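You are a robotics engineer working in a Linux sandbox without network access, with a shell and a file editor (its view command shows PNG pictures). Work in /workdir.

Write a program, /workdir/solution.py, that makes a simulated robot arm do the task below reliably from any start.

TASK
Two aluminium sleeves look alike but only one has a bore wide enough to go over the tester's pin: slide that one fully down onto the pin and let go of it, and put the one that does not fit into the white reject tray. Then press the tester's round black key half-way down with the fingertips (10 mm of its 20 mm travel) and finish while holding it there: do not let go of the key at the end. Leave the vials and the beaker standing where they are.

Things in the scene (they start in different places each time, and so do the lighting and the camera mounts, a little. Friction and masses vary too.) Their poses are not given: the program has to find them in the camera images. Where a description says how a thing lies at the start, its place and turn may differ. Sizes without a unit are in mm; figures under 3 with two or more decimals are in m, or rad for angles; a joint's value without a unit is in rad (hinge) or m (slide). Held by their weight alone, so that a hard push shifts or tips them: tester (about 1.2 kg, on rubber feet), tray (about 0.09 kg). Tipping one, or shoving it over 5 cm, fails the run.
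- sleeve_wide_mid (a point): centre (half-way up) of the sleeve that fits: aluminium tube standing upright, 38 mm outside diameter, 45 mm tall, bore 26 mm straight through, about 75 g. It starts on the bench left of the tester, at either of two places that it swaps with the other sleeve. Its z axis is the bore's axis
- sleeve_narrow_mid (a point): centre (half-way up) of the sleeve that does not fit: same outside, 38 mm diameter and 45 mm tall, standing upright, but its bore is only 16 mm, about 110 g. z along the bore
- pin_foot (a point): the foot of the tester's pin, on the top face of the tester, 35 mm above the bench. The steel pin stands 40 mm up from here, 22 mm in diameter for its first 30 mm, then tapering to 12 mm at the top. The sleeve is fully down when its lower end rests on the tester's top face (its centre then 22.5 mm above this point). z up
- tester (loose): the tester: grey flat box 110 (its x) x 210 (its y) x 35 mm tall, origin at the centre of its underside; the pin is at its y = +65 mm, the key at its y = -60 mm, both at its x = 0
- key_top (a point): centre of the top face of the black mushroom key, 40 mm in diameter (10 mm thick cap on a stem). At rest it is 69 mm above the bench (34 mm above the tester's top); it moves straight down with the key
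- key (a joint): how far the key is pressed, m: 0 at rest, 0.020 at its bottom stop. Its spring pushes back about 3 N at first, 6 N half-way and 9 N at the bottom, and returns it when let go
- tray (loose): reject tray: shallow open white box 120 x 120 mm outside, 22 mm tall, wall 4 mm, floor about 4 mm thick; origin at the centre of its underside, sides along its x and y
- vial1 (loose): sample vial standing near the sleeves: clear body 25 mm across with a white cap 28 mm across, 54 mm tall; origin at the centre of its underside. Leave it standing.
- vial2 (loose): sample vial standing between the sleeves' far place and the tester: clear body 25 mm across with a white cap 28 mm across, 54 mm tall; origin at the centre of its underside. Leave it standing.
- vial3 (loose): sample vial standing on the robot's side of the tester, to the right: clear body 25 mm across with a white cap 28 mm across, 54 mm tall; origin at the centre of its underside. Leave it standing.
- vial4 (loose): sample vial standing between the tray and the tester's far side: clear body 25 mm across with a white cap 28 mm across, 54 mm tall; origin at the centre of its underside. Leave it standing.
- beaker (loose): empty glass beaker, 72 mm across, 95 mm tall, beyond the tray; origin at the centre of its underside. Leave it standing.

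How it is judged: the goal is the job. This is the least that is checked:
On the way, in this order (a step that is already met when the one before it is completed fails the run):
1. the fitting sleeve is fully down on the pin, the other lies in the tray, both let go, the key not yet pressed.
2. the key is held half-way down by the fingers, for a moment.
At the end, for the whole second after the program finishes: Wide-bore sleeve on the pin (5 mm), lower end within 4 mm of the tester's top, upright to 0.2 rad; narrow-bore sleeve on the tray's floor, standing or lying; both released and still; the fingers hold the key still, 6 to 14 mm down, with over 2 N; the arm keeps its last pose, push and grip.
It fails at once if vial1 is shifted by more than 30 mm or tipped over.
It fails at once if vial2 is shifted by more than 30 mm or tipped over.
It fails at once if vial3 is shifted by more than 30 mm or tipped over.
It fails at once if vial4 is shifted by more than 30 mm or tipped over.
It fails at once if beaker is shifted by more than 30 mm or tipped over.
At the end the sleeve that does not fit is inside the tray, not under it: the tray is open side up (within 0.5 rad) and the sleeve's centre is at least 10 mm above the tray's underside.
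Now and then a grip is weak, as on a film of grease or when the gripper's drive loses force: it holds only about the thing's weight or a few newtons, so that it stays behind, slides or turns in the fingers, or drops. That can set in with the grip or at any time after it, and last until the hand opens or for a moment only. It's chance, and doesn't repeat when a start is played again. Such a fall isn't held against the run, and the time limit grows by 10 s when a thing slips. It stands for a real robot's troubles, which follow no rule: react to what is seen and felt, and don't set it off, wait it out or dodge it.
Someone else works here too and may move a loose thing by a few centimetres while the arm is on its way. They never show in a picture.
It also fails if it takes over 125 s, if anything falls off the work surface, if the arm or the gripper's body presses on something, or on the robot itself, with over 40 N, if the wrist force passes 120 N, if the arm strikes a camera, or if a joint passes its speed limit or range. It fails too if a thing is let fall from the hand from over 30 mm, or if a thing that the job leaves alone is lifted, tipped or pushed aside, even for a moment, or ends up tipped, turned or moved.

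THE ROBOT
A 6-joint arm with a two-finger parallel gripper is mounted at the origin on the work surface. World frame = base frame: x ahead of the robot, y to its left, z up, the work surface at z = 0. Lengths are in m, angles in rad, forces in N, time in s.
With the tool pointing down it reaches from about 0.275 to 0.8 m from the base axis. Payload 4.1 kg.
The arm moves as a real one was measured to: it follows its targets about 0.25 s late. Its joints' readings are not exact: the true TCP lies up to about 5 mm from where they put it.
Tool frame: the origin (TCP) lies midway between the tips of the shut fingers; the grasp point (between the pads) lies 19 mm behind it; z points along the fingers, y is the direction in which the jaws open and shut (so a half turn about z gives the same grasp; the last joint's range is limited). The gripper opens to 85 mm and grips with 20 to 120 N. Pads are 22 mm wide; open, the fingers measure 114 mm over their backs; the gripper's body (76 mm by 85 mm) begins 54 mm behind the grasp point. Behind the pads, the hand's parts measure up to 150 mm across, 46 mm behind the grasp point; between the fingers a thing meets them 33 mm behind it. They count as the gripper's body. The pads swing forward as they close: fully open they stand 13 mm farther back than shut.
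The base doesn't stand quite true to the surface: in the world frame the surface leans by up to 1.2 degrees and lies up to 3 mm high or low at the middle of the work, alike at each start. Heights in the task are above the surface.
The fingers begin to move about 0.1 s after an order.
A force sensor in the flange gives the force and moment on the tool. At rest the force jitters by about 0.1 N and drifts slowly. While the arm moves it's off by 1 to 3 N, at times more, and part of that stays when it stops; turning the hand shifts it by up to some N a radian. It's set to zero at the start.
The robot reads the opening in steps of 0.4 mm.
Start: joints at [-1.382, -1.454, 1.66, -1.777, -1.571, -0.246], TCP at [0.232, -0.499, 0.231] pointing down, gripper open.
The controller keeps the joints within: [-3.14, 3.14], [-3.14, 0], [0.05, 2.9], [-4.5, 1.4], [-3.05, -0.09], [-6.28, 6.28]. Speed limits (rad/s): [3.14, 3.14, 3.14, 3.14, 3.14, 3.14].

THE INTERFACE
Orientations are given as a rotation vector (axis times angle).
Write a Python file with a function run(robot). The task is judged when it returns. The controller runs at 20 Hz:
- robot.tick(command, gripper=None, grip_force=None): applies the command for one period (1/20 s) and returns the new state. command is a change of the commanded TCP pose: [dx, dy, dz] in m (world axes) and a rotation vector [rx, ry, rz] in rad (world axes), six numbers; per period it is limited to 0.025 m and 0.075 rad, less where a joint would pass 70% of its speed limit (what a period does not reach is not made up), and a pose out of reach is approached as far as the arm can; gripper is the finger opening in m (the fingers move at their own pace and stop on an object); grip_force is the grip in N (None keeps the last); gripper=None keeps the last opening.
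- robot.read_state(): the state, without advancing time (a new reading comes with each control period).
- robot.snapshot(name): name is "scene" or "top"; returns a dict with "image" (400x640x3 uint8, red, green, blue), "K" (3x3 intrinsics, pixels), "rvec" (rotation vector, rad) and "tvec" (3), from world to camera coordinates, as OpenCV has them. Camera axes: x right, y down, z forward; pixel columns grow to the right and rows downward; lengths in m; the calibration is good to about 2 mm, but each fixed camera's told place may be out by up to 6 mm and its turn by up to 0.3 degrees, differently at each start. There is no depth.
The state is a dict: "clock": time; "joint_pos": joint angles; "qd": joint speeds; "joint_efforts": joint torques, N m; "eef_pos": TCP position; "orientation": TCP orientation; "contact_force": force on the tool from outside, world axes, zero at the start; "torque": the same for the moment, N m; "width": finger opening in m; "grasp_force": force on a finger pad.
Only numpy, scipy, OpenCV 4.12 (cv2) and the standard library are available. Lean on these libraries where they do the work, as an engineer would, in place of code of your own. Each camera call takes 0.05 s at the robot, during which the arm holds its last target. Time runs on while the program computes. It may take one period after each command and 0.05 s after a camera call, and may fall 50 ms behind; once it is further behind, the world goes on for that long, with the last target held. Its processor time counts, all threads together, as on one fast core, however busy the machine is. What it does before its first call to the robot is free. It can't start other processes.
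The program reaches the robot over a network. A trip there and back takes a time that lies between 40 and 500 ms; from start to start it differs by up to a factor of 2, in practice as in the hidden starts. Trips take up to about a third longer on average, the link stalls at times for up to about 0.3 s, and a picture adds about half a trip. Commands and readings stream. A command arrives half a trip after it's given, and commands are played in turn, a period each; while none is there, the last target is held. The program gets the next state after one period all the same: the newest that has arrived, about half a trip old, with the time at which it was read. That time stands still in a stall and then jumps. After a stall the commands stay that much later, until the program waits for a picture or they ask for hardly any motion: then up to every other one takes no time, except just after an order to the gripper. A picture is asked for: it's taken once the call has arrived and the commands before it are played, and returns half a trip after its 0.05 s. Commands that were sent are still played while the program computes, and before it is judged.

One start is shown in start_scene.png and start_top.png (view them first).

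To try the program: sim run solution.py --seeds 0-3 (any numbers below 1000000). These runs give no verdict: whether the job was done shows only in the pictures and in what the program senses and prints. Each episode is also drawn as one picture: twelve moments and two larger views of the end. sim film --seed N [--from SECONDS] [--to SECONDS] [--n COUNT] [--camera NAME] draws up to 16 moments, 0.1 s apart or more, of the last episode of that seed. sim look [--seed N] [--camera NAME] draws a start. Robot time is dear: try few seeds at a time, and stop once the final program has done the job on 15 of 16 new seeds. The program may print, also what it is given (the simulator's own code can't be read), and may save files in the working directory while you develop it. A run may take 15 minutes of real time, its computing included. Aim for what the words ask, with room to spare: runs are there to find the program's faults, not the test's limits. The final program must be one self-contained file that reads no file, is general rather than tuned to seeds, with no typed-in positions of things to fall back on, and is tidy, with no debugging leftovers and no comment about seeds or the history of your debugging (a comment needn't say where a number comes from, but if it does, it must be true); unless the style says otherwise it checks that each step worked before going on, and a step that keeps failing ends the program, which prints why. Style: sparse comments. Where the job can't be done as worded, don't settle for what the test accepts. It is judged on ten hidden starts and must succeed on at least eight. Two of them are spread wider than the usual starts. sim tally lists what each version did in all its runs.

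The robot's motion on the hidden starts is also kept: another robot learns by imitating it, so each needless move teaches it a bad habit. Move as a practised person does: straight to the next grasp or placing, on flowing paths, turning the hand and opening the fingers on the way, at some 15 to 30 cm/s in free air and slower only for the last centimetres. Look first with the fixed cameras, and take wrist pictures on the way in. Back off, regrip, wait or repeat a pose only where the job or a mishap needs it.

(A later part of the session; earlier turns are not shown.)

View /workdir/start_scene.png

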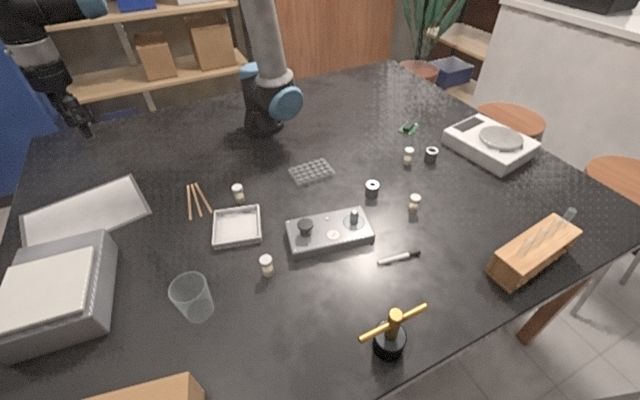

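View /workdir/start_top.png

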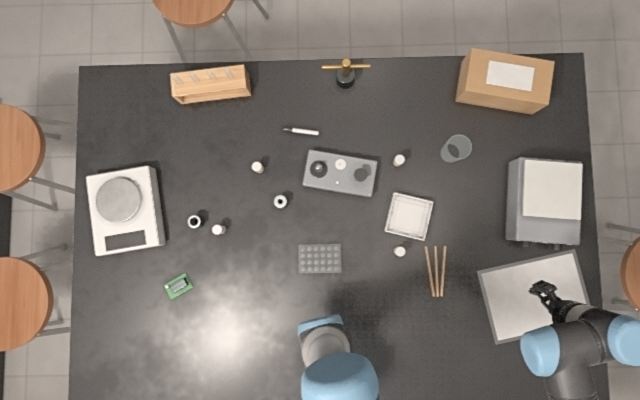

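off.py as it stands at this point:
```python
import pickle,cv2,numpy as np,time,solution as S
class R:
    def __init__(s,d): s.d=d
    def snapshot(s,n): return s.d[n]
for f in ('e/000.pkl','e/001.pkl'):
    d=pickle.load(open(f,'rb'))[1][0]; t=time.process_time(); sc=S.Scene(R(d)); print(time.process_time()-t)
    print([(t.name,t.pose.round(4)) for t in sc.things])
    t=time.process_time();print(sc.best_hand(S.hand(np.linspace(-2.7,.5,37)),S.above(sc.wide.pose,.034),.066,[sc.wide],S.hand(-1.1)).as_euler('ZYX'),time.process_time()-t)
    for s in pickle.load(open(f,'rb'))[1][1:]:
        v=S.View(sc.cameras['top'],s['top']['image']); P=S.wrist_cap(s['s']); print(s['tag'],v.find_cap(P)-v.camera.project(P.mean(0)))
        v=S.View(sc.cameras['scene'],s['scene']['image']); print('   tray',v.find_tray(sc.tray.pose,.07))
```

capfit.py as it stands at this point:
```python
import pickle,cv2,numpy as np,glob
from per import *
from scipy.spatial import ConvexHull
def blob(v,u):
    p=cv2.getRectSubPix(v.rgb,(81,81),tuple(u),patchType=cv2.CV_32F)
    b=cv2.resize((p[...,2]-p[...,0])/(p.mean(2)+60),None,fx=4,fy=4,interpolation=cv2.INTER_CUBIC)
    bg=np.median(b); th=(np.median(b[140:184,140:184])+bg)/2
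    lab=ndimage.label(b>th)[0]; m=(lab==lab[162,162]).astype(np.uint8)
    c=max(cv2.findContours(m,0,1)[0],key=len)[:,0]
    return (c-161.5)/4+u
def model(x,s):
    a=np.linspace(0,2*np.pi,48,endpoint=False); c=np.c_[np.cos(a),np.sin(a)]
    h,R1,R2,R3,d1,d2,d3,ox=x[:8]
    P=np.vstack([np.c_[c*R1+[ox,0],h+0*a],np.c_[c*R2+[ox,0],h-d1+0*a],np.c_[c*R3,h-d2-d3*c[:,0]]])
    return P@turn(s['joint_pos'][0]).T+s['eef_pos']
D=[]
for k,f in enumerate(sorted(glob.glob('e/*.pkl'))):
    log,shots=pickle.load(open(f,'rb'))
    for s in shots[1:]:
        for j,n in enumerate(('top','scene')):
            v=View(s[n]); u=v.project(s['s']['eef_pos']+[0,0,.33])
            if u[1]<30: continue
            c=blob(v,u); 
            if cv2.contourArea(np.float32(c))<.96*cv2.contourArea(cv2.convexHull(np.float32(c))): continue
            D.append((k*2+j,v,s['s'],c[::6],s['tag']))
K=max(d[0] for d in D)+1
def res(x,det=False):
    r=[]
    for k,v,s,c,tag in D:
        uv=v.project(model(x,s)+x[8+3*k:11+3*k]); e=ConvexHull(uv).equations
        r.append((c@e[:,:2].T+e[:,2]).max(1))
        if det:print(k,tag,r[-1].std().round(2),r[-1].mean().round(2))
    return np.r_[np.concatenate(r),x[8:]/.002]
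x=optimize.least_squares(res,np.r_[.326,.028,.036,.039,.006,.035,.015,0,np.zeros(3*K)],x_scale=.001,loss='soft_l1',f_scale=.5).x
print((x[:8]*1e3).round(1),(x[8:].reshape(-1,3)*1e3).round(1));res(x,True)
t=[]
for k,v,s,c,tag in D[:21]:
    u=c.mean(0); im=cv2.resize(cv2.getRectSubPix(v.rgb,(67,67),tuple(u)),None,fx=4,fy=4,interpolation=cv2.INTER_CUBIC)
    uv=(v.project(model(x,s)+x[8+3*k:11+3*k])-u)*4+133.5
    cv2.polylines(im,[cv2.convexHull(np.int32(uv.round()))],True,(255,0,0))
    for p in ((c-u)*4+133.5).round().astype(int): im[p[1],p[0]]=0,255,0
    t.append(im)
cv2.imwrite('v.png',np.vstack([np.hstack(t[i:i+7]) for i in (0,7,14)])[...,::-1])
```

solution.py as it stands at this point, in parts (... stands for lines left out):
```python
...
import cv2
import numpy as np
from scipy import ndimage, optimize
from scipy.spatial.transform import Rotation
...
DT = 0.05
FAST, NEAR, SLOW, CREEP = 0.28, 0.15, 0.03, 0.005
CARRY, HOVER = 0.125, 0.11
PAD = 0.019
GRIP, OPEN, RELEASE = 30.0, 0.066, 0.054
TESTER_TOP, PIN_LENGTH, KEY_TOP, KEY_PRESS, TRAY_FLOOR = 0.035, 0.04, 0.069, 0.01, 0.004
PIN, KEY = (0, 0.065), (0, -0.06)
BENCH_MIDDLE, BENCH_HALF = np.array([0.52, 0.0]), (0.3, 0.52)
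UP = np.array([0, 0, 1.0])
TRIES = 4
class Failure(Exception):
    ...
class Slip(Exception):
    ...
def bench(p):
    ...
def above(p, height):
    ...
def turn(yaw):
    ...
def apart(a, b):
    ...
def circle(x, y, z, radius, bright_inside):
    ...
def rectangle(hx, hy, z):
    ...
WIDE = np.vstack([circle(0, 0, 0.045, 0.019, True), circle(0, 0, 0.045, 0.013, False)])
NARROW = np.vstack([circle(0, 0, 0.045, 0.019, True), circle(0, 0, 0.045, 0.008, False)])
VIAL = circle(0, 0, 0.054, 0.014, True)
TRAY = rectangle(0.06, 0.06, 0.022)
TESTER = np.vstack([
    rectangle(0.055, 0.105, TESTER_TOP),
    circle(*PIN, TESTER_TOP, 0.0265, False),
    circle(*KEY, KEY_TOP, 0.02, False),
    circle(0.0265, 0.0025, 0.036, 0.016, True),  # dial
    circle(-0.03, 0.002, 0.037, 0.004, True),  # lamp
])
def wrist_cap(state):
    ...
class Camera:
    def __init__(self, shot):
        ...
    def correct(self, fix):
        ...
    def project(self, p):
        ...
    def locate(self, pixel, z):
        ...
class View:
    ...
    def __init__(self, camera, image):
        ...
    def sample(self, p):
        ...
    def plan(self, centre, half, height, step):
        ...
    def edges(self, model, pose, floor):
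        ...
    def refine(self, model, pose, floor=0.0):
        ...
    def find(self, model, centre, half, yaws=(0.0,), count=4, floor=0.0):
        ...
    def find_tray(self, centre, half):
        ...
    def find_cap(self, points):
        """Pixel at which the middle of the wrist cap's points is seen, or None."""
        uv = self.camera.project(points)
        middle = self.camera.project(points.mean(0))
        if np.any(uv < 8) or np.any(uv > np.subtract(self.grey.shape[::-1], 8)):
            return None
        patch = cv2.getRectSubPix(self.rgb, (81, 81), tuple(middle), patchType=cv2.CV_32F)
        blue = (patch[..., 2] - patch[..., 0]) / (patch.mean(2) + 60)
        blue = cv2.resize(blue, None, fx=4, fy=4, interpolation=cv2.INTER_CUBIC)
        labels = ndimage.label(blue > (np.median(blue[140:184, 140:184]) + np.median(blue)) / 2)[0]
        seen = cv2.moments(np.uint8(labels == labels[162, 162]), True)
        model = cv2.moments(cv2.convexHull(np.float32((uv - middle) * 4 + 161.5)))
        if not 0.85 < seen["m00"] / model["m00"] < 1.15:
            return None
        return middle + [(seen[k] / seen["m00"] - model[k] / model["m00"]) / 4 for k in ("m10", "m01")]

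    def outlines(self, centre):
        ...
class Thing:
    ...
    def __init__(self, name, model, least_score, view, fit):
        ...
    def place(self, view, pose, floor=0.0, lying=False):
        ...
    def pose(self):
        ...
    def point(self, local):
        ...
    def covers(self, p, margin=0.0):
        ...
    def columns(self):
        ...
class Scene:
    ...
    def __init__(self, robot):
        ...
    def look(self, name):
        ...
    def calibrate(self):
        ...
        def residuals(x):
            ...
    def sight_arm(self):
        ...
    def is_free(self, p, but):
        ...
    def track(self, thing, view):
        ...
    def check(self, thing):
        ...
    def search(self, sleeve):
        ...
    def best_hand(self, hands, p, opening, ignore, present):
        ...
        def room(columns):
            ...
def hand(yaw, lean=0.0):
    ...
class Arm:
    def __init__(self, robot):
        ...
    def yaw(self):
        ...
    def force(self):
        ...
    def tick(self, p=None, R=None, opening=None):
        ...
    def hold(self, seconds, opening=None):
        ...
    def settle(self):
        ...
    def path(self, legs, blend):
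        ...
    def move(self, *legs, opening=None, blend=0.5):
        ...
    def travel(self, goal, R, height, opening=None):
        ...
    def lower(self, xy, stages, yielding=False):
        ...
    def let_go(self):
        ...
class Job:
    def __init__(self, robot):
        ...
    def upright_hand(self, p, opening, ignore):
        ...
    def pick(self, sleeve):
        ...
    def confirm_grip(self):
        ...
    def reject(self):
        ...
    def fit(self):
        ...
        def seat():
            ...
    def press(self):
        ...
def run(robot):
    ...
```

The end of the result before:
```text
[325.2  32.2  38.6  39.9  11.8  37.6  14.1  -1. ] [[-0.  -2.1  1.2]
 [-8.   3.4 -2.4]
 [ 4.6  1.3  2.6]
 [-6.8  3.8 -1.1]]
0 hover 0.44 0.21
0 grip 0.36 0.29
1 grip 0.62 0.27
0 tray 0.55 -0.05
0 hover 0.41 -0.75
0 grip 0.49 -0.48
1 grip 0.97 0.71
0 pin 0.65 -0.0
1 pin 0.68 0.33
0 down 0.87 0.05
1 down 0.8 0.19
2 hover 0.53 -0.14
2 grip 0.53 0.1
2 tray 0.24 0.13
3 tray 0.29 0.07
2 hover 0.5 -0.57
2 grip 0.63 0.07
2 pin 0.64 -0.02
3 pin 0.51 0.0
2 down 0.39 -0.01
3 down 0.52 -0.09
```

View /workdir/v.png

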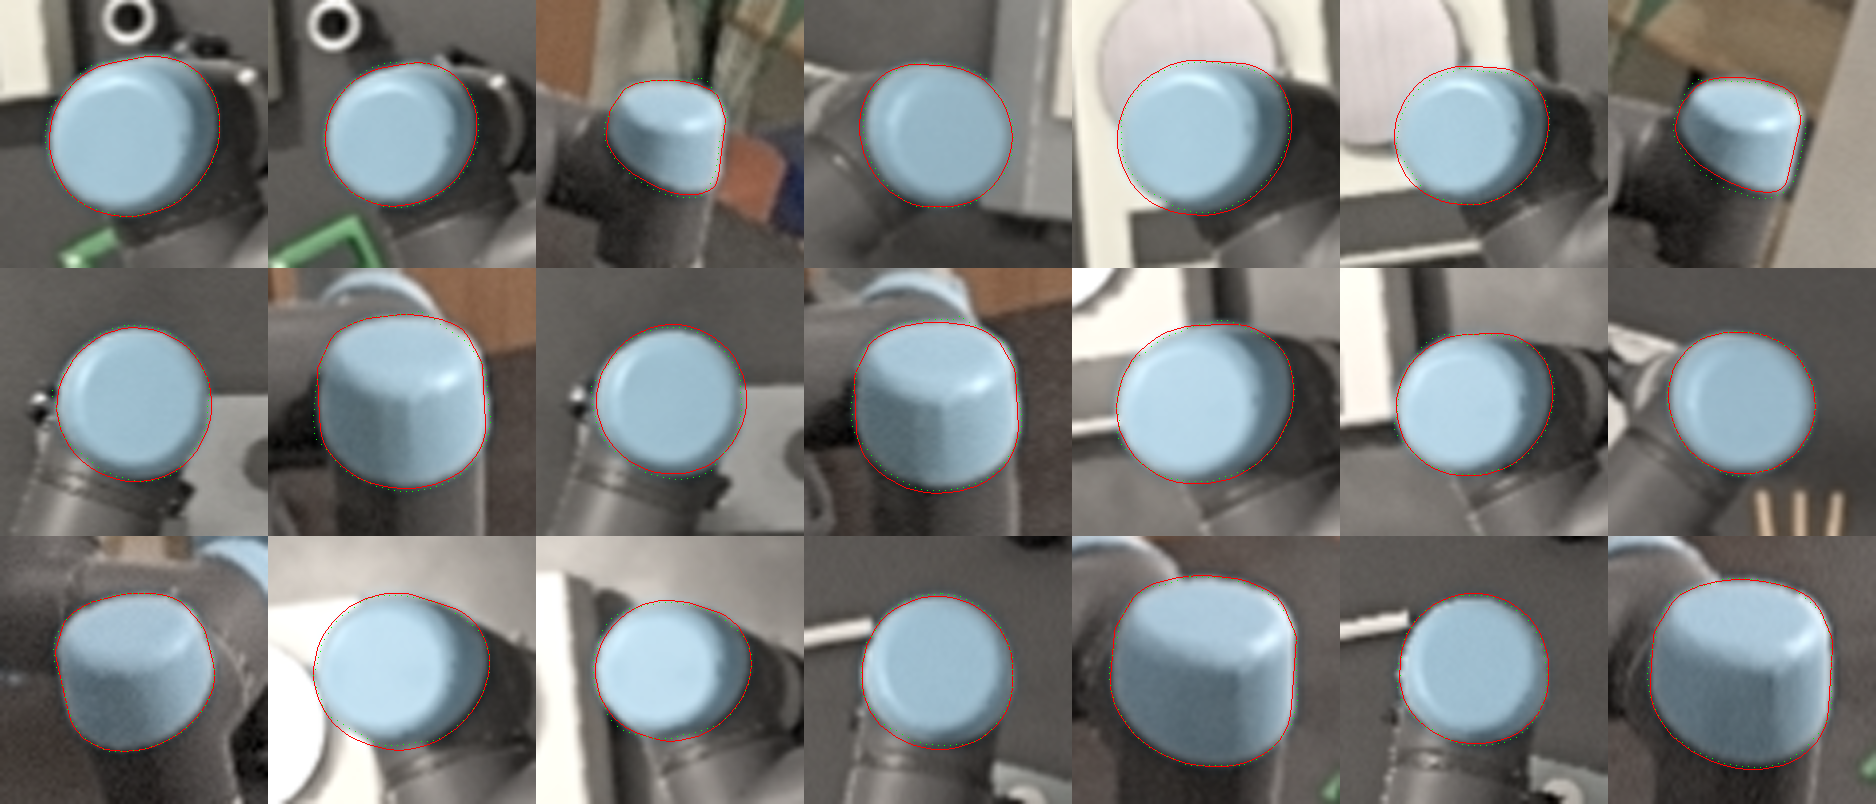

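```bash
cd /workdir; sed -i 's/b=cv2.resize((p\[...,2\]-p\[...,0\])\/(p.mean(2)+60),/b=cv2.resize(p[...,2]-p[...,0],/' capfit.py
python3 - <<'E'
s=open('solution.py').read()
s=s.replace("""        blue = (patch[..., 2] - patch[..., 0]) / (patch.mean(2) + 60)
        blue = cv2.resize(blue, None,""","        blue = cv2.resize(patch[..., 2] - patch[..., 0], None,")
s=s.replace("0.326 + 0","0.3255 + 0").replace("0.3156","0.315").replace("0.292 -","0.2914 -")
open('solution.py','w').write(s)
E
python3 off.py; cat solution.py devtail.py > dev.py; sim run dev.py --seeds 3-6
```

```text
0.23765530099999999
[('tester', array([ 0.5523, -0.1097,  0.0474])), ('tray', array([ 0.4428, -0.3504, -0.15  ])), ('wide sleeve', array([ 0.4666,  0.4319, -0.    ])), ('narrow sleeve', array([ 0.3886,  0.3131, -0.    ])), ('vial', array([ 0.4074,  0.4116, -0.    ])), ('vial', array([ 0.6368,  0.2507, -0.    ])), ('vial', array([ 0.3412, -0.1744, -0.    ])), ('vial', array([ 0.6696, -0.2358, -0.    ]))]
[-0.3         0.          3.14159265] 0.014416989000000102
hover [-0.16511708 -0.58140317]
   tray (array([ 0.44283384, -0.35040825, -0.25      ]), 0.80316561460495)
grip [ 0.04270547 -0.0967925 ]
   tray (array([ 0.44283384, -0.35040825, -0.25      ]), 0.8038040995597839)
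tray [ 0.45338747 -0.7131714 ]
   tray (array([ 0.44583384, -0.35040825, -0.25      ]), 0.6393681764602661)
hover [ 0.19867381 -0.64936969]
   tray (array([ 0.44283384, -0.35040825, -0.25      ]), 0.7346829175949097)
grip [ 0.28393378 -0.18977701]
   tray (array([ 0.44283384, -0.35040825, -0.25      ]), 0.7347680926322937)
pin [-0.16066775 -0.94730466]
   tray (array([ 0.44283384, -0.35040825, -0.25      ]), 0.7736021280288696)
down [-0.61548552  0.46936681]
   tray (array([ 0.44283384, -0.35040825, -0.25      ]), 0.7764471769332886)
0.2182734169999998
[('tester', array([ 0.6356, -0.0373, -0.2479])), ('tray', array([ 0.4338, -0.1883, -0.25  ])), ('wide sleeve', array([0.5255, 0.3643, 0.    ])), ('narrow sleeve', array([ 0.4081,  0.3567, -0.    ])), ('vial', array([ 0.5437,  0.2018, -0.    ])), ('vial', array([0.4421, 0.4108, 0.    ])), ('vial', array([ 0.5909, -0.2753, -0.    ])), ('vial', array([ 0.3232, -0.17  ,  0.    ]))]
[-1.1         0.          3.14159265] 0.007511331999999982
hover [-1.28623531 -1.31229786]
   tray (array([ 0.43080524, -0.18227314, -0.25      ]), 0.828525960445404)
grip [-1.39072273 -1.02768506]
   tray (array([ 0.43080524, -0.18227314, -0.25      ]), 0.8325669765472412)
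tray [-0.90065667 -1.2038658 ]
   tray (array([ 0.43980524, -0.18527314, -0.25      ]), 0.7074760794639587)
hover [-1.1656527  -1.57087543]
   tray (array([ 0.42780524, -0.19127314, -0.25      ]), 0.7893801331520081)
grip [-1.50163766 -1.23441394]
   tray (array([ 0.42480524, -0.18827314, -0.25      ]), 0.8567972779273987)
pin [-1.08195833 -2.06776122]
   tray (array([ 0.42480524, -0.18827314, -0.25      ]), 0.8007921576499939)
down [-1.24227645 -0.93052952]
   tray (array([ 0.42480524, -0.18827314, -0.25      ]), 0.8024885058403015)
seed 3: ran (39.0 s, 0.23 s of it while the program computed)
  peaks (forces smoothed over 0.04 s; joint_speed as a share of its limit): {'wrist_N': 37.18, 'joint_speed': 0.34}; upsets: ['sleeve_wide was moved 25 mm at 5.1 s']
  printed:
    tray 0.00048604291167215
    pin -0.00010621397508659564 [-0.00043489  0.          0.        ] [-5.48602862e-05 -1.20922041e-03]
    key 0.0002500000000000141 0.48766842022688456 5.66728320998307
    log r/002.pkl
seed 4: ran (38.2 s, 0.23 s of it while the program computed)
  peaks (forces smoothed over 0.04 s; joint_speed as a share of its limit): {'wrist_N': 44.21, 'joint_speed': 0.31}
  printed:
    tray -9.397472610484653e-05
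    pin 0.0007018459344907482 [0.00015472 0.         0.        ] [-6.13393094e-07 -4.63859999e-07]
    key -0.0004999999999999866 0.3080797075131984 6.085332463851888
    log r/001.pkl
seed 5: ran (36.87 s, 0.22 s of it while the program computed)
  peaks (forces smoothed over 0.04 s; joint_speed as a share of its limit): {'wrist_N': 31.78, 'joint_speed': 0.26}
  printed:
    tray -0.0006334894133328377
    weak grip: gripping again
    pin 0.000462747372124879 [-0.00015795  0.          0.        ] [ 0.00010449 -0.00050821]
    key -0.0004999999999999866 0.45343041923462923 6.853060392799945
    log r/003.pkl
seed 6: ran (36.69 s, 0.23 s of it while the program computed)
  peaks (forces smoothed over 0.04 s; joint_speed as a share of its limit): {'wrist_N': 37.11, 'joint_speed': 0.24}
  printed:
    tray 0.000956782859821273
    pin 0.00014717341008606277 [-0.00088778  0.          0.        ] [ 2.42684052e-05 -8.97711721e-04]
    key 1.3877787807814457e-17 0.4370860359010865 5.432430781164701
    log r/000.pkl
seed 3 drawn, picture: /workdir/pics/film_8_3.png
seed 4 drawn, picture: /workdir/pics/film_8_4.png
seed 5 drawn, picture: /workdir/pics/film_8_5.png
seed 6 drawn, picture: /workdir/pics/film_8_6.png
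4 run
```

View /workdir/pics/film_8_3.png

```bash
cd /workdir; cat > lg.py <<'E'
import pickle,sys,numpy as np
np.set_printoptions(suppress=True)
log,shots=pickle.load(open(sys.argv[1],'rb')); a,b,k=map(float,sys.argv[2:5])
for i,s in enumerate(log):
    if not a<=s['clock']<=b: continue
    for h in shots:
        if h['i']==i: print('  SHOT',h['name'],round(h['s']['clock'],2),((h['s']['eef_pos']-log[i-1]['cmd'])*1e3).round(1))
    if i%k==0: print(i,f"{s['clock']:.2f}",(s['cmd']*1e3).round(1),(s['eef_pos']*1e3).round(1),s['contact_force'].round(1),round(s['width']*1e3,1),round(s['grasp_force']),s['g'])
E
python3 lg.py r/002.pkl 4.5 40 3
```

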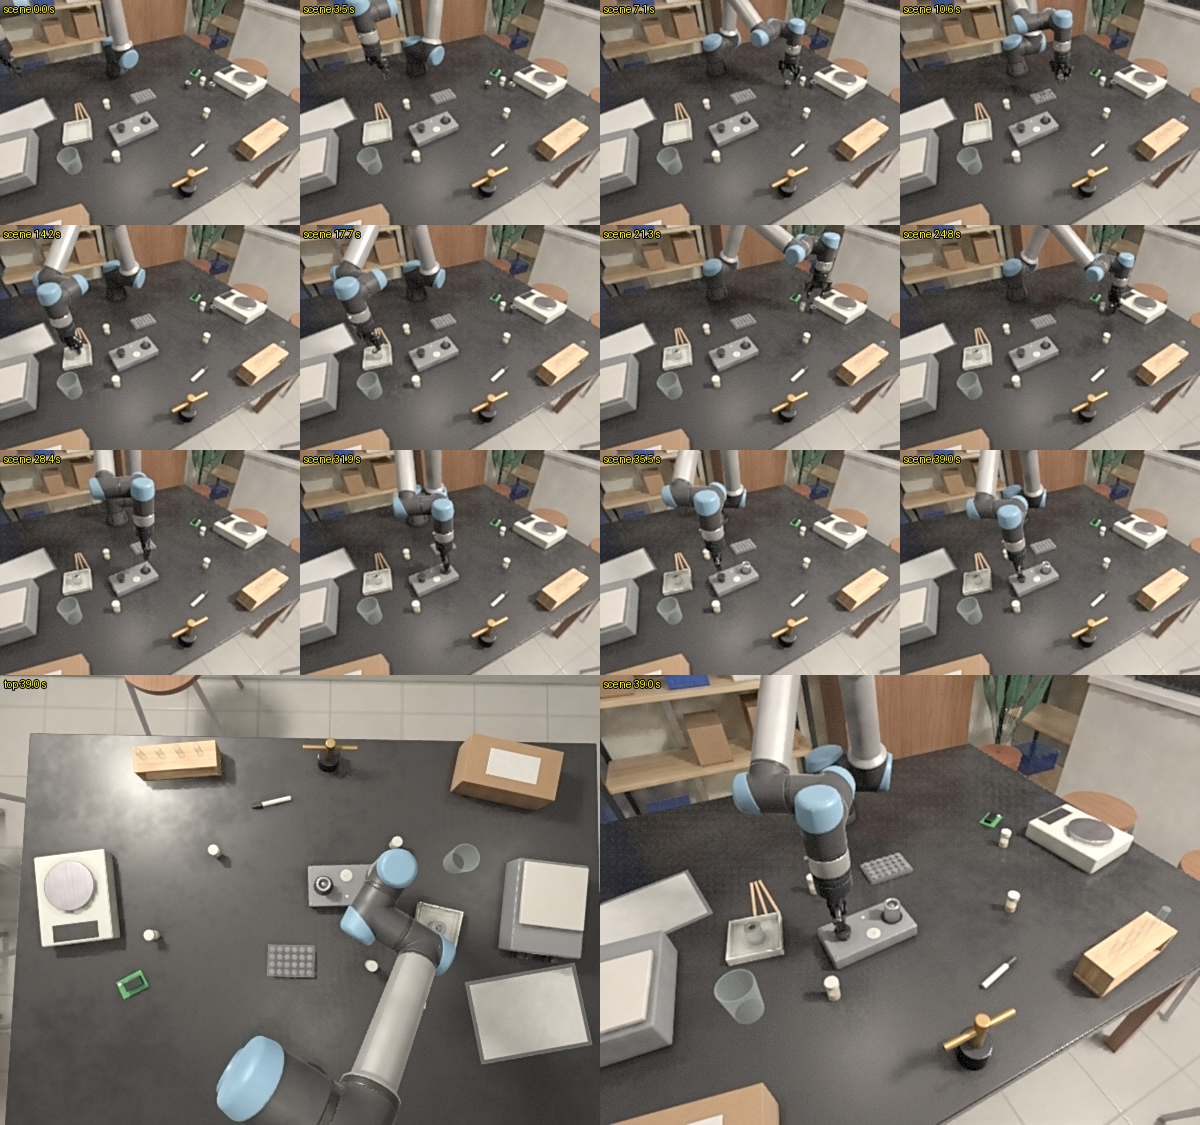

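```text
60 4.61 [382.  268.2 117.4] [352.3  46.5 150.1] [ 0.3  0.1 -0.5] 65.9 0 0.066
63 4.77 [386.6 300.1 112.7] [358.6  89.7 143.9] [-1.5 -0.2 -1.4] 65.9 0 0.066
66 4.92 [388.4 312.3 110.9] [364.8 132.9 137.7] [ 0.9 -0.3 -2.5] 65.9 0 0.066
  SHOT scene 5.85 [-0.2 -2.5  0.4]
69 5.92 [388.5 313.2 110.5] [388.4 311.7 111. ] [-0.7 -0.2 -1.1] 65.9 0 None
72 6.07 [388.5 313.2 101.8] [388.5 312.7 110.9] [-0.5 -0.1 -0.6] 65.9 0 None
75 6.22 [388.5 313.2  80.8] [388.5 313.1 110.8] [-0.3 -0.1 -0.5] 65.9 0 None
78 6.36 [388.5 313.2  58.3] [388.5 313.1 110.8] [ 0.1 -0.2 -0.5] 65.9 0 None
81 6.52 [388.5 313.2  38.4] [388.5 313.2 110.7] [-0.5 -0.3 -0.1] 65.9 0 None
84 6.65 [388.5 313.2  26.8] [388.6 313.2 108.4] [0.1 0.6 0.2] 65.9 0 None
87 6.82 [388.5 313.2  18.8] [388.8 313.3  96.6] [-0.2 -0.7  0.2] 65.9 0 None
90 6.97 [388.5 313.2  15.9] [388.9 313.4  78.5] [ 0.4  1.  -0.3] 65.9 0 None
93 7.08 [388.5 313.2  15.8] [388.9 313.3  64.4] [ 0.1 -0.9  0.1] 65.9 0 None
96 7.27 [388.5 313.2  15.8] [388.8 313.3  42.6] [-0.3 -0.2 -1.1] 65.9 0 0.0
99 7.42 [388.5 313.2  15.8] [388.6 313.2  30.1] [-0.2  0.1 -1.1] 65.9 0 0.0
  SHOT top 8.3 [0.3 0.1 0.5]
102 8.39 [388.5 313.2  16. ] [388.8 313.3  16.3] [-1.9 -1.4  8.7] 37.9 30 None
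105 8.53 [388.5 313.2  21.6] [388.8 313.3  16.3] [-1.9 -1.2  8.8] 37.9 30 None
108 8.69 [388.5 313.2  41.6] [388.8 313.3  16.3] [-2.  -1.1  8.7] 37.9 30 None
111 8.85 [388.5 313.2  70.8] [388.8 313.3  16.3] [-2.  -1.6  8.8] 37.9 30 None
114 8.99 [388.6 312.  100. ] [388.8 313.3  16.3] [-1.5 -0.8  7.6] 37.9 30 None
117 9.15 [389.7 298.2 120.2] [388.4 313.1  17.3] [-0.  -0.6 -2.3] 37.9 30 None
120 9.31 [392.5 264.1 126. ] [388.4 313.1  26.5] [-0.8 -1.1 -2.1] 37.9 30 None
123 9.41 [395.9 222.5 126.4] [388.6 313.2  38.5] [-0.7 -0.4 -2.2] 37.9 30 None
126 9.61 [399.3 180.6 126.7] [389.2 313.1  72.2] [-0.5 -0.6 -1.5] 37.9 30 None
129 9.75 [402.7 138.8 127. ] [389.7 308.9  96.5] [ 0.9  0.9 -0.8] 37.9 30 None
132 9.90 [406.2  96.9 127.3] [391.  291.7 114.4] [-0.2  0.2 -0.4] 37.9 30 None
135 10.06 [409.6  55.  127.6] [394.1 258.6 122.8] [-0.2  1.9 -2.1] 37.9 30 None
138 10.20 [413.   13.2 127.9] [397.3 222.8 125.5] [-0.9  0.5 -1.1] 37.9 30 None
141 10.36 [416.4 -28.7 128.2] [400.8 181.9 126.6] [-1.  -0.7 -2. ] 37.9 30 None
144 10.50 [419.8 -70.5 128.5] [403.8 145.4 127. ] [-2.2  0.2 -0.4] 37.9 30 None
147 10.61 [ 423.3 -112.4  128.8] [406.3 116.3 127.2] [-0.2 -1.4 -2.6] 37.9 30 None
150 10.79 [ 426.7 -154.3  129.1] [410.6  66.  127.6] [-1.5  1.  -2.7] 37.9 30 None
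153 10.96 [ 430.1 -196.1  129.4] [414.4  19.9 127.8] [-0.9  0.3 -1.4] 37.9 30 None
156 11.11 [ 433.5 -238.   129.7] [417.8 -21.8 128.1] [-0.7  0.2 -1.8] 37.9 30 None
159 11.26 [ 436.9 -279.8  130. ] [421.2 -63.5 128.5] [-0.2  0.4 -2.3] 37.9 30 None
162 11.41 [ 440.2 -319.5  130.2] [ 424.5 -105.2  128.8] [ 0.2  1.2 -2.2] 37.9 30 None
165 11.55 [ 442.2 -344.4  130.4] [ 427.7 -144.7  129.2] [-0.4  0.3 -1.1] 37.9 30 None
168 11.70 [ 442.7 -350.3  130.5] [ 431.1 -186.5  129.6] [-0.7  0.3 -1.3] 37.9 30 None
  SHOT scene 12.59 [-0.1  1.9 -0.1]
171 12.70 [ 442.7 -350.4  127.3] [ 442.6 -349.5  130.3] [-0.6  0.  -2.1] 37.9 30 None
174 12.87 [ 442.7 -350.4  108. ] [ 442.6 -350.1  130.3] [-0.7  0.  -1.7] 37.9 30 None
177 12.99 [ 442.7 -350.4   85.6] [ 442.6 -350.3  130.3] [-0.5  0.3 -2.1] 37.9 30 None
180 13.12 [ 442.7 -350.4   67.7] [ 442.6 -350.3  130.3] [-0.8  0.  -1.9] 37.9 30 None
183 13.32 [ 442.7 -350.4   54.1] [ 442.7 -350.4  129.6] [-0.8 -0.2 -0.9] 37.9 30 None
186 13.43 [ 442.7 -350.4   43.5] [ 442.7 -350.4  125.5] [-0.9 -0.5 -0. ] 37.9 30 None
189 13.62 [ 442.7 -350.4   38.7] [ 442.9 -350.6  106.9] [-0.5 -1.1 -2.3] 37.9 30 None
192 13.75 [ 442.7 -350.4   34.2] [ 442.9 -350.6   89.8] [-1.3 -1.4 -0. ] 37.9 30 None
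195 13.91 [ 442.7 -350.4   29.8] [ 442.8 -350.5   71.5] [ 0.2 -0.3 -2.1] 37.9 30 None
198 14.04 [ 442.7 -350.4   27.9] [ 442.8 -350.5   58.6] [-1.5  0.9 -1.4] 37.9 30 None
201 14.20 [ 442.7 -350.4   27.2] [ 442.7 -350.4   47.4] [-0.3  0.1 -2.6] 37.9 30 None
204 14.35 [ 442.7 -350.4   26.4] [ 442.7 -350.4   40.6] [ 0.4 -0.4 -1.9] 37.9 30 None
207 14.52 [ 442.7 -350.4   25.7] [ 442.6 -350.3   34.8] [-0.7  0.2 -1.5] 37.9 30 None
210 14.65 [ 442.7 -350.4   24.9] [ 442.6 -350.3   31.2] [-0.5 -0.7 -1.8] 37.9 30 None
213 14.78 [ 442.7 -350.4   24.2] [ 442.6 -350.3   29.1] [-0.4 -0.  -1.6] 37.9 30 None
216 14.97 [ 442.7 -350.4   23.4] [ 442.6 -350.3   27.4] [-0.8  0.2 -1.6] 37.9 30 None
219 15.08 [ 442.7 -350.4   22.7] [ 442.6 -350.3   26.7] [-1.  -0.6 -1.6] 37.9 30 None
222 15.27 [ 442.7 -350.4   21.9] [ 442.6 -350.3   25.7] [-0.5 -0.4 -1.3] 37.9 30 None
225 15.42 [ 442.7 -350.4   21.2] [ 442.6 -350.3   24.9] [-0.1  0.5  1.7] 37.9 30 None
228 15.54 [ 442.7 -350.4   24.9] [ 442.9 -350.6   24.8] [-0.8  1.2  8.4] 37.9 31 0.054
  SHOT top 16.5 [ 0.  -0.  -0.2]
231 16.53 [ 442.7 -350.4   25.1] [ 442.7 -350.4   24.8] [-0.4 -0.2 -0.3] 53.8 0 None
234 16.68 [ 442.7 -350.4   30.7] [ 442.7 -350.4   24.9] [-0.3 -0.4 -0.5] 53.8 0 None
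237 16.86 [ 442.7 -350.4   50.8] [ 442.7 -350.4   24.9] [-0.7 -0.3 -0.4] 53.8 0 None
240 17.02 [ 442.7 -350.2   79.8] [ 442.7 -350.4   24.9] [-0.5 -0.1 -0.1] 53.8 0 None
243 17.16 [ 442.9 -342.6  104.3] [ 442.7 -350.4   25. ] [-0.3 -0.1 -0.5] 53.8 0 None
246 17.30 [ 443.8 -314.9  114.3] [ 442.6 -350.3   26.4] [-0.1 -0.4 -1.2] 53.8 0 0.066
249 17.45 [ 445.  -274.1  114.9] [ 442.6 -350.3   33.9] [ 0.2 -0.4 -2.5] 53.8 0 0.066
252 17.62 [ 446.3 -232.2  114.6] [ 442.8 -350.5   54.1] [-0.6  0.7 -0.6] 53.8 0 0.066
255 17.74 [ 447.5 -190.2  114.3] [ 443.1 -349.5   74.7] [ 0.5 -1.  -0.1] 53.8 0 0.066
258 17.90 [ 448.8 -148.2  114. ] [ 443.5 -339.1   97.4] [-1.9 -1.7 -0.8] 55.3 0 0.066
261 18.06 [ 450.  -106.2  113.7] [ 444.6 -311.9  109.5] [-0.5 -0.5 -0.6] 65.9 0 0.066
264 18.22 [451.3 -64.2 113.4] [ 446.2 -273.4  113.5] [ 1.4 -1.7  0.4] 65.9 0 0.066
267 18.33 [452.6 -22.3 113.2] [ 447.3 -242.2  114.4] [-0.4  2.   1.1] 65.9 0 0.066
270 18.48 [453.8  19.7 112.9] [ 448.8 -200.9  114.5] [-0.1  1.   0.9] 65.9 0 0.066
273 18.65 [455.1  61.7 112.6] [ 450.3 -154.4  114.3] [-0.9  0.7 -0.2] 65.9 0 0.066
276 18.79 [456.4 103.7 112.3] [ 451.5 -114.9  114. ] [-0.1  0.3 -0.3] 65.9 0 0.066
279 18.94 [457.6 145.7 112. ] [452.7 -74.4 113.6] [0.1 0.4 1. ] 65.9 0 0.066
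282 19.12 [458.9 187.6 111.7] [454.1 -27.8 113.2] [-1.  -0.7 -0.5] 65.9 0 0.066
285 19.23 [460.2 229.6 111.4] [455.1   4.1 113. ] [-0.6 -1.9 -0.8] 65.9 0 0.066
288 19.39 [461.4 271.6 111.1] [456.5  48.  112.7] [-0.  -1.1 -1.3] 65.9 0 0.066
291 19.56 [462.7 313.6 110.8] [457.9  94.4 112.4] [ 1.8  0.9 -0.9] 65.9 0 0.066
294 19.70 [464.  355.6 110.5] [459.1 133.8 112.2] [ 1.3  0.2 -0.2] 65.9 0 0.066
297 19.86 [465.2 396.3 110.2] [460.4 178.  112. ] [ 0.7 -0.5 -0.5] 65.9 0 0.066
300 20.01 [466. 424. 110.] [461.7 219.9 111.8] [-1.4  0.6 -0.5] 65.9 0 0.066
303 20.14 [466.3 431.6 110. ] [462.9 257.2 111.6] [-1.5 -0.8 -2.1] 65.9 0 0.066
  SHOT scene 21.03 [ 0.  -2.5  0. ]
306 21.15 [466.2 431.9 109.8] [466.3 430.8 110. ] [-0.9 -0.2 -0.4] 65.9 0 None
309 21.28 [465.3 433.3 108.1] [466.3 431.4 110. ] [-1.2 -0.4 -0.2] 65.9 0 None
312 21.45 [463.9 435.4 105.5] [466.3 431.7 110. ] [-0.8 -0.4 -0.1] 65.9 0 None
315 21.60 [462.5 437.7 102.8] [466.3 431.8 110. ] [-0.9 -0.1 -0.3] 65.9 0 None
318 21.74 [461.1 439.9 100.1] [466.2 431.8 109.9] [-0.4 -0.4 -0.1] 65.9 0 None
321 21.88 [459.6 442.1  97.4] [466.  432.2 109.5] [ 0.1 -0.1 -0.3] 65.9 0 None
324 22.05 [458.2 444.3  94.7] [465.1 433.7 107.7] [ 0.2  0.4 -1.5] 65.9 0 None
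327 22.18 [456.8 446.5  92. ] [464.  435.4 105.6] [-0.8 -0.7 -0.1] 65.9 0 None
330 22.34 [455.4 448.7  89.3] [462.5 437.6 102.8] [-2.   1.6  0.6] 65.9 0 None
333 22.50 [454.  450.8  86.2] [461.1 439.9 100. ] [-0.4 -0.6  0.3] 65.9 0 None
336 22.62 [453.1 452.1  75.5] [459.9 441.7  97.8] [ 0.4 -0.2 -0.2] 65.9 0 None
339 22.79 [453.1 452.3  54.3] [458.3 444.2  94.8] [ 0.7  0.5 -0.2] 65.9 0 None
342 22.93 [453.1 452.3  35.5] [457.1 446.1  92.4] [ 0.8 -0.6  1.4] 65.9 0 None
345 23.09 [453.1 452.3  24.6] [455.5 448.5  89.5] [-0.2 -0.3 -0.9] 65.9 0 None
348 23.25 [453.1 452.3  17. ] [454.3 450.6  84.5] [ 0.7 -0.3 -0. ] 65.9 0 None
351 23.36 [453.1 452.3  14.9] [453.8 451.5  77.4] [ 1.1 -1.6  0.7] 65.9 0 None
354 23.54 [453.1 452.3  14.8] [453.4 452.2  57.3] [ 1.1 -1.  -0.6] 65.9 0 None
357 23.68 [453.1 452.3  14.8] [453.3 452.3  42.3] [-0.5 -0.6 -0.3] 65.9 0 0.0
360 23.83 [453.1 452.3  14.8] [453.2 452.3  29. ] [ 0.9  0.3 -0.2] 65.9 0 0.0
  SHOT top 24.73 [0.2 0.1 0.4]
363 24.79 [453.1 452.3  15. ] [453.2 452.4  15.2] [-1.1 -1.4  4.3] 36.8 31 None
366 24.98 [453.1 452.3  20.6] [453.2 452.4  15.2] [-0.8 -1.4  3.9] 36.8 31 None
369 25.13 [453.1 452.3  40.7] [453.2 452.4  15.2] [-0.7 -1.3  4.2] 36.8 31 None
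372 25.27 [453.1 452.3  69.8] [453.2 452.4  15.2] [-0.6 -1.4  4.2] 36.8 31 None
375 25.43 [453.3 451.2  99. ] [453.2 452.4  15.2] [-0.4 -1.   3.9] 36.8 31 None
378 25.57 [455.9 437.5 119.2] [453.  452.2  15.7] [ 0.3 -0.3 -1.7] 36.8 30 None
381 25.74 [462.3 404.  125. ] [452.9 452.2  24.6] [-0.2  0.3 -2.6] 36.8 30 None
384 25.89 [470.2 362.9 125.5] [453.2 452.3  43.8] [-0.  -0.7 -1.2] 36.8 30 None
387 26.02 [478.1 321.7 125.7] [453.5 452.4  66.7] [ 0.5 -0.3 -3. ] 36.8 30 None
390 26.18 [486.  280.4 126. ] [454.2 449.1  93. ] [ 2.   0.6 -0.7] 36.8 30 None
393 26.32 [493.9 239.2 126.3] [457.1 434.  112. ] [ 1.5  0.  -1.5] 36.8 30 None
396 26.49 [501.8 197.9 126.6] [463.9 400.7 121.6] [-0.4 -0.5 -1.3] 36.8 30 None
399 26.63 [509.7 156.7 126.9] [471.  365.2 124.4] [ 0.1 -0.5 -2.3] 36.8 30 None
402 26.78 [517.5 115.4 127.2] [478.8 325.1 125.6] [ 1.5  0.5 -1.7] 36.8 30 None
405 26.93 [525.4  74.2 127.5] [486.5 285.1 126. ] [ 0.8  0.  -2.7] 36.8 30 None
408 27.07 [533.3  32.9 127.8] [493.8 247.2 126.3] [-0.7 -1.5 -1.9] 36.8 30 None
411 27.23 [541.1  -7.4 128.1] [502.  204.2 126.6] [ 0.1  0.4 -2.5] 36.8 30 None
414 27.39 [546.5 -35.9 128.3] [510.3 160.9 126.9] [ 0.2  1.  -0.9] 36.8 30 None
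417 27.53 [548.2 -44.6 128.3] [517.8 122.1 127.1] [ 0.4 -0.9 -3.5] 36.8 30 None
  SHOT scene 28.48 [-0.3  1.5 -0.1]
420 28.52 [548.2 -44.9 127.9] [548.  -43.9 128.2] [ 0.5 -0.2 -1.3] 36.8 30 None
423 28.67 [548.2 -44.9 118.3] [548.1 -44.6 128.2] [ 0.4 -0.6 -1.5] 36.8 30 None
426 28.80 [548.2 -44.9 103.9] [548.2 -44.8 128.2] [ 0.3 -0.5 -1.2] 36.8 30 None
429 28.97 [548.2 -44.9  97.3] [548.2 -44.9 128.2] [ 0.5 -0.5 -1.6] 36.8 30 None
432 29.12 [548.2 -44.9  94.6] [548.2 -44.9 128.2] [ 0.7 -0.4 -1.5] 36.8 30 None
435 29.28 [548.2 -44.9  91.9] [548.3 -45.  125. ] [ 0.1 -0.7 -0.3] 36.8 30 None
438 29.43 [548.2 -44.9  89.2] [548.3 -45.  116.2] [ 0.6 -0.3 -0.7] 36.8 30 None
441 29.53 [548.2 -44.9  86.5] [548.3 -45.  108.3] [-0.4 -1.2 -1.3] 36.8 30 None
444 29.73 [548.2 -44.9  83.8] [548.2 -44.9  99.3] [ 0.  -0.6 -1.3] 36.8 30 None
447 29.88 [548.2 -44.9  80.8] [548.2 -44.9  95.1] [ 1.1 -1.1 -0.9] 36.8 30 None
450 30.02 [548.2 -44.9  76.5] [548.2 -44.9  92.5] [ 0.6 -0.9 -0.3] 36.8 30 None
453 30.14 [548.2 -44.9  72. ] [548.2 -44.9  90.2] [ 0.5 -1.  -0.8] 36.8 30 None
456 30.31 [548.2 -44.9  67.5] [548.2 -44.9  87.2] [-0.2 -1.8 -1.1] 36.8 30 None
459 30.48 [548.2 -45.   63. ] [548.3 -45.3  84.3] [-0.5 -5.6  1.5] 36.8 30 None
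462 30.62 [548.2 -45.1  58.7] [548.3 -45.6  81.3] [-0.4 -5.9 -0.4] 36.8 30 None
465 30.78 [548.2 -45.3  56.8] [548.2 -45.6  76.8] [-0.  -5.7  0.5] 36.8 30 None
468 30.93 [548.2 -45.4  56. ] [548.3 -45.6  72.7] [ 0.  -6.1  0.2] 36.8 30 None
471 31.06 [548.2 -45.5  55.3] [548.3 -45.6  68.8] [ 0.7 -6.4  0.1] 36.8 30 None
474 31.23 [548.2 -45.7  54.5] [548.3 -45.6  63.8] [-0.  -6.  -0.2] 36.8 30 None
477 31.35 [548.2 -45.8  53.8] [548.3 -45.7  60.5] [-0.  -5.9 -0.7] 36.8 30 None
480 31.52 [548.2 -46.   53. ] [548.2 -45.8  57.8] [ 0.6 -4.7 -0.5] 36.8 30 None
483 31.68 [548.2 -46.   52.3] [548.2 -45.8  56.4] [ 0.5 -4.3 -0.5] 36.8 30 None
486 31.82 [548.2 -46.1  51.5] [548.2 -45.9  55.6] [ 0.5 -4.  -0.3] 36.8 30 None
489 31.98 [548.2 -46.2  50.8] [548.2 -46.   54.6] [ 1.2 -2.9 -0.6] 36.8 30 None
492 32.09 [548.2 -46.2  50. ] [548.2 -46.   54.1] [ 0.7 -2.8 -1.2] 36.8 30 None
495 32.27 [548.2 -46.2  49.3] [548.2 -46.1  53.2] [-0.5 -1.2  3.1] 36.8 31 None
498 32.40 [548.2 -46.2  53.2] [548.5 -46.1  53.1] [-2.2 -0.7 10.5] 36.8 31 0.054
501 32.57 [548.2 -46.2  53.2] [548.9 -46.3  52.9] [-3.6 -0.  19.8] 36.8 32 None
504 32.73 [548.2 -46.2  53.2] [549.3 -46.5  52.7] [-4.8  0.6 29.1] 36.8 33 None
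507 32.88 [548.2 -46.2  55.7] [549.7 -46.6  52.5] [-6.4  1.  37.4] 36.8 34 None
510 33.00 [548.2 -46.2  70.7] [549.1 -46.4  52.5] [-0.1 -1.3 -1. ] 40.2 0 None
513 33.18 [548.4 -49.7  95.7] [548.2 -46.2  52.6] [ 0.4 -0.6 -0.5] 53.8 0 None
516 33.33 [549.4 -70.6 110.9] [548.2 -46.2  53. ] [ 0.6 -0.6 -0.5] 53.8 0 None
519 33.48 [ 551.3 -108.9  113.8] [548.2 -46.1  53.5] [-0.2 -1.  -0.9] 53.8 0 0.0
522 33.62 [ 553.1 -146.5  114. ] [548.1 -46.1  57.6] [ 1.  -0.7 -1.9] 53.8 0 0.0
525 33.77 [ 554.1 -166.3  114.2] [548.3 -46.6  71.2] [ 1.6 -0.4 -1.1] 53.8 0 0.0
528 33.92 [ 554.3 -169.4  114.2] [548.9 -52.5  90.5] [ 0.4 -0.4 -1.1] 53.8 0 0.0
  SHOT scene 34.74 [-0.   2.5 -0.1]
531 34.89 [ 554.3 -169.4  110.3] [ 554.2 -168.6  114.1] [ 0.7 -0.2 -0.1] 0.0 0 None
534 35.06 [ 554.3 -169.4   96.7] [ 554.3 -169.2  114.2] [ 0.4 -0.6 -0.5] 0.0 0 None
537 35.18 [ 554.3 -169.4   85. ] [ 554.3 -169.3  114.2] [ 0.6 -0.8 -0.8] 0.0 0 None
540 35.35 [ 554.3 -169.4   79.6] [ 554.3 -169.4  114.2] [ 0.4 -0.8 -0.2] 0.0 0 None
543 35.50 [ 554.3 -169.4   75.1] [ 554.3 -169.4  113.5] [-0.3 -1.  -0.4] 0.0 0 None
546 35.66 [ 554.3 -169.4   70.6] [ 554.3 -169.4  108.5] [ 0.5 -1.3  0.7] 0.0 0 None
549 35.82 [ 554.3 -169.4   66.2] [ 554.4 -169.5   97.7] [ 0.7 -0.6  0.3] 0.0 0 None
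552 35.95 [ 554.3 -169.4   63.4] [ 554.3 -169.4   88.9] [-0.1 -0.2  0.5] 0.0 0 None
555 36.09 [ 554.3 -169.4   63.2] [ 554.3 -169.4   82.3] [0.8 0.6 0.8] 0.0 0 None
558 36.25 [ 554.3 -169.4   63.2] [ 554.3 -169.4   76.7] [ 0.1 -0.2 -0.1] 0.0 0 None
561 36.39 [ 554.3 -169.4   63.2] [ 554.3 -169.4   72.3] [-0.8 -0.6  2.2] 0.0 2 None
564 36.56 [ 554.3 -169.4   63.2] [ 554.4 -169.5   67.7] [-0.6 -0.3  3.9] 0.0 2 None
567 36.71 [ 554.3 -169.4   63.2] [ 554.4 -169.5   65.1] [-0.9 -0.4  4.9] 0.0 3 None
570 36.85 [ 554.3 -169.4   63.2] [ 554.4 -169.5   64.1] [-1.7 -0.6  4.9] 0.0 3 None
573 37.00 [ 554.3 -169.4   63.2] [ 554.4 -169.5   63.7] [-1.9 -0.8  5.1] 0.0 3 None
576 37.14 [ 554.3 -169.4   63.2] [ 554.4 -169.5   63.6] [-1.1 -0.8  5. ] 0.0 3 None
```

```bash
cd /workdir; cat > droptail.py <<'E'

def _run(robot):
    job=Job(robot); a=job.arm; sc=job.scene
    for th,d in ((sc.narrow,(.03,-.10)),(sc.wide,(.02,-.07))):
        job.pick(th); a.holding=False
        g=above(a.p[:2]+np.array(d)*2,CARRY)
        ps=a.path([(above(a.p,CARRY),.2),(g,FAST)],.5); p0=a.p.copy()
        for p,R in ps: a.tick(p,R,OPEN if apart(p,p0)>np.hypot(*d)*.6 else None)
        sc.things.remove(th)
        a.travel(*a.home,HOVER); a.settle(); sc.look('top'); sc.look('scene')
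E
cat solution.py devtail.py droptail.py > drop.py; sim run drop.py --seeds 10-13 | grep -v drawn; python3 - <<'E'
import pickle,cv2,numpy as np,glob
t=[]
for f in sorted(glob.glob('r/*.pkl'))[4:]:
    sh=pickle.load(open(f,'rb'))[1]; top=[s for s in sh if s['name']=='top'][-1]; sc=[s for s in sh if s['name']=='scene'][-1]
    t.append(cv2.resize(np.vstack([top['image'][130:300,180:340],sc['image'][110:240,290:450]]),None,fx=3,fy=3,interpolation=cv2.INTER_CUBIC))
cv2.imwrite('v.png',np.hstack(t)[...,::-1])
E
```

View /workdir/v.png

```text
seed 10: ran (31.97 s, 0.23 s of it while the program computed)
  peaks (forces smoothed over 0.04 s; joint_speed as a share of its limit): {'wrist_N': 10.12, 'joint_speed': 0.27}
  printed:
    log r/005.pkl
seed 11: ran (32.47 s, 0.23 s of it while the program computed)
  peaks (forces smoothed over 0.04 s; joint_speed as a share of its limit): {'wrist_N': 7.44, 'joint_speed': 0.24}
  printed:
    log r/006.pkl
seed 12: ran (32.21 s, 0.15 s of it while the program computed)
  peaks (forces smoothed over 0.04 s; joint_speed as a share of its limit): {'wrist_N': 7.36, 'joint_speed': 0.24}
  printed:
    log r/007.pkl
seed 13: ran (29.34 s, 0.23 s of it while the program computed)
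  peaks (forces smoothed over 0.04 s; joint_speed as a share of its limit): {'wrist_N': 6.64, 'joint_speed': 0.24}; upsets: ['sleeve_wide was moved 32 mm at 4.3 s']
  printed:
    log r/004.pkl
4 run
```

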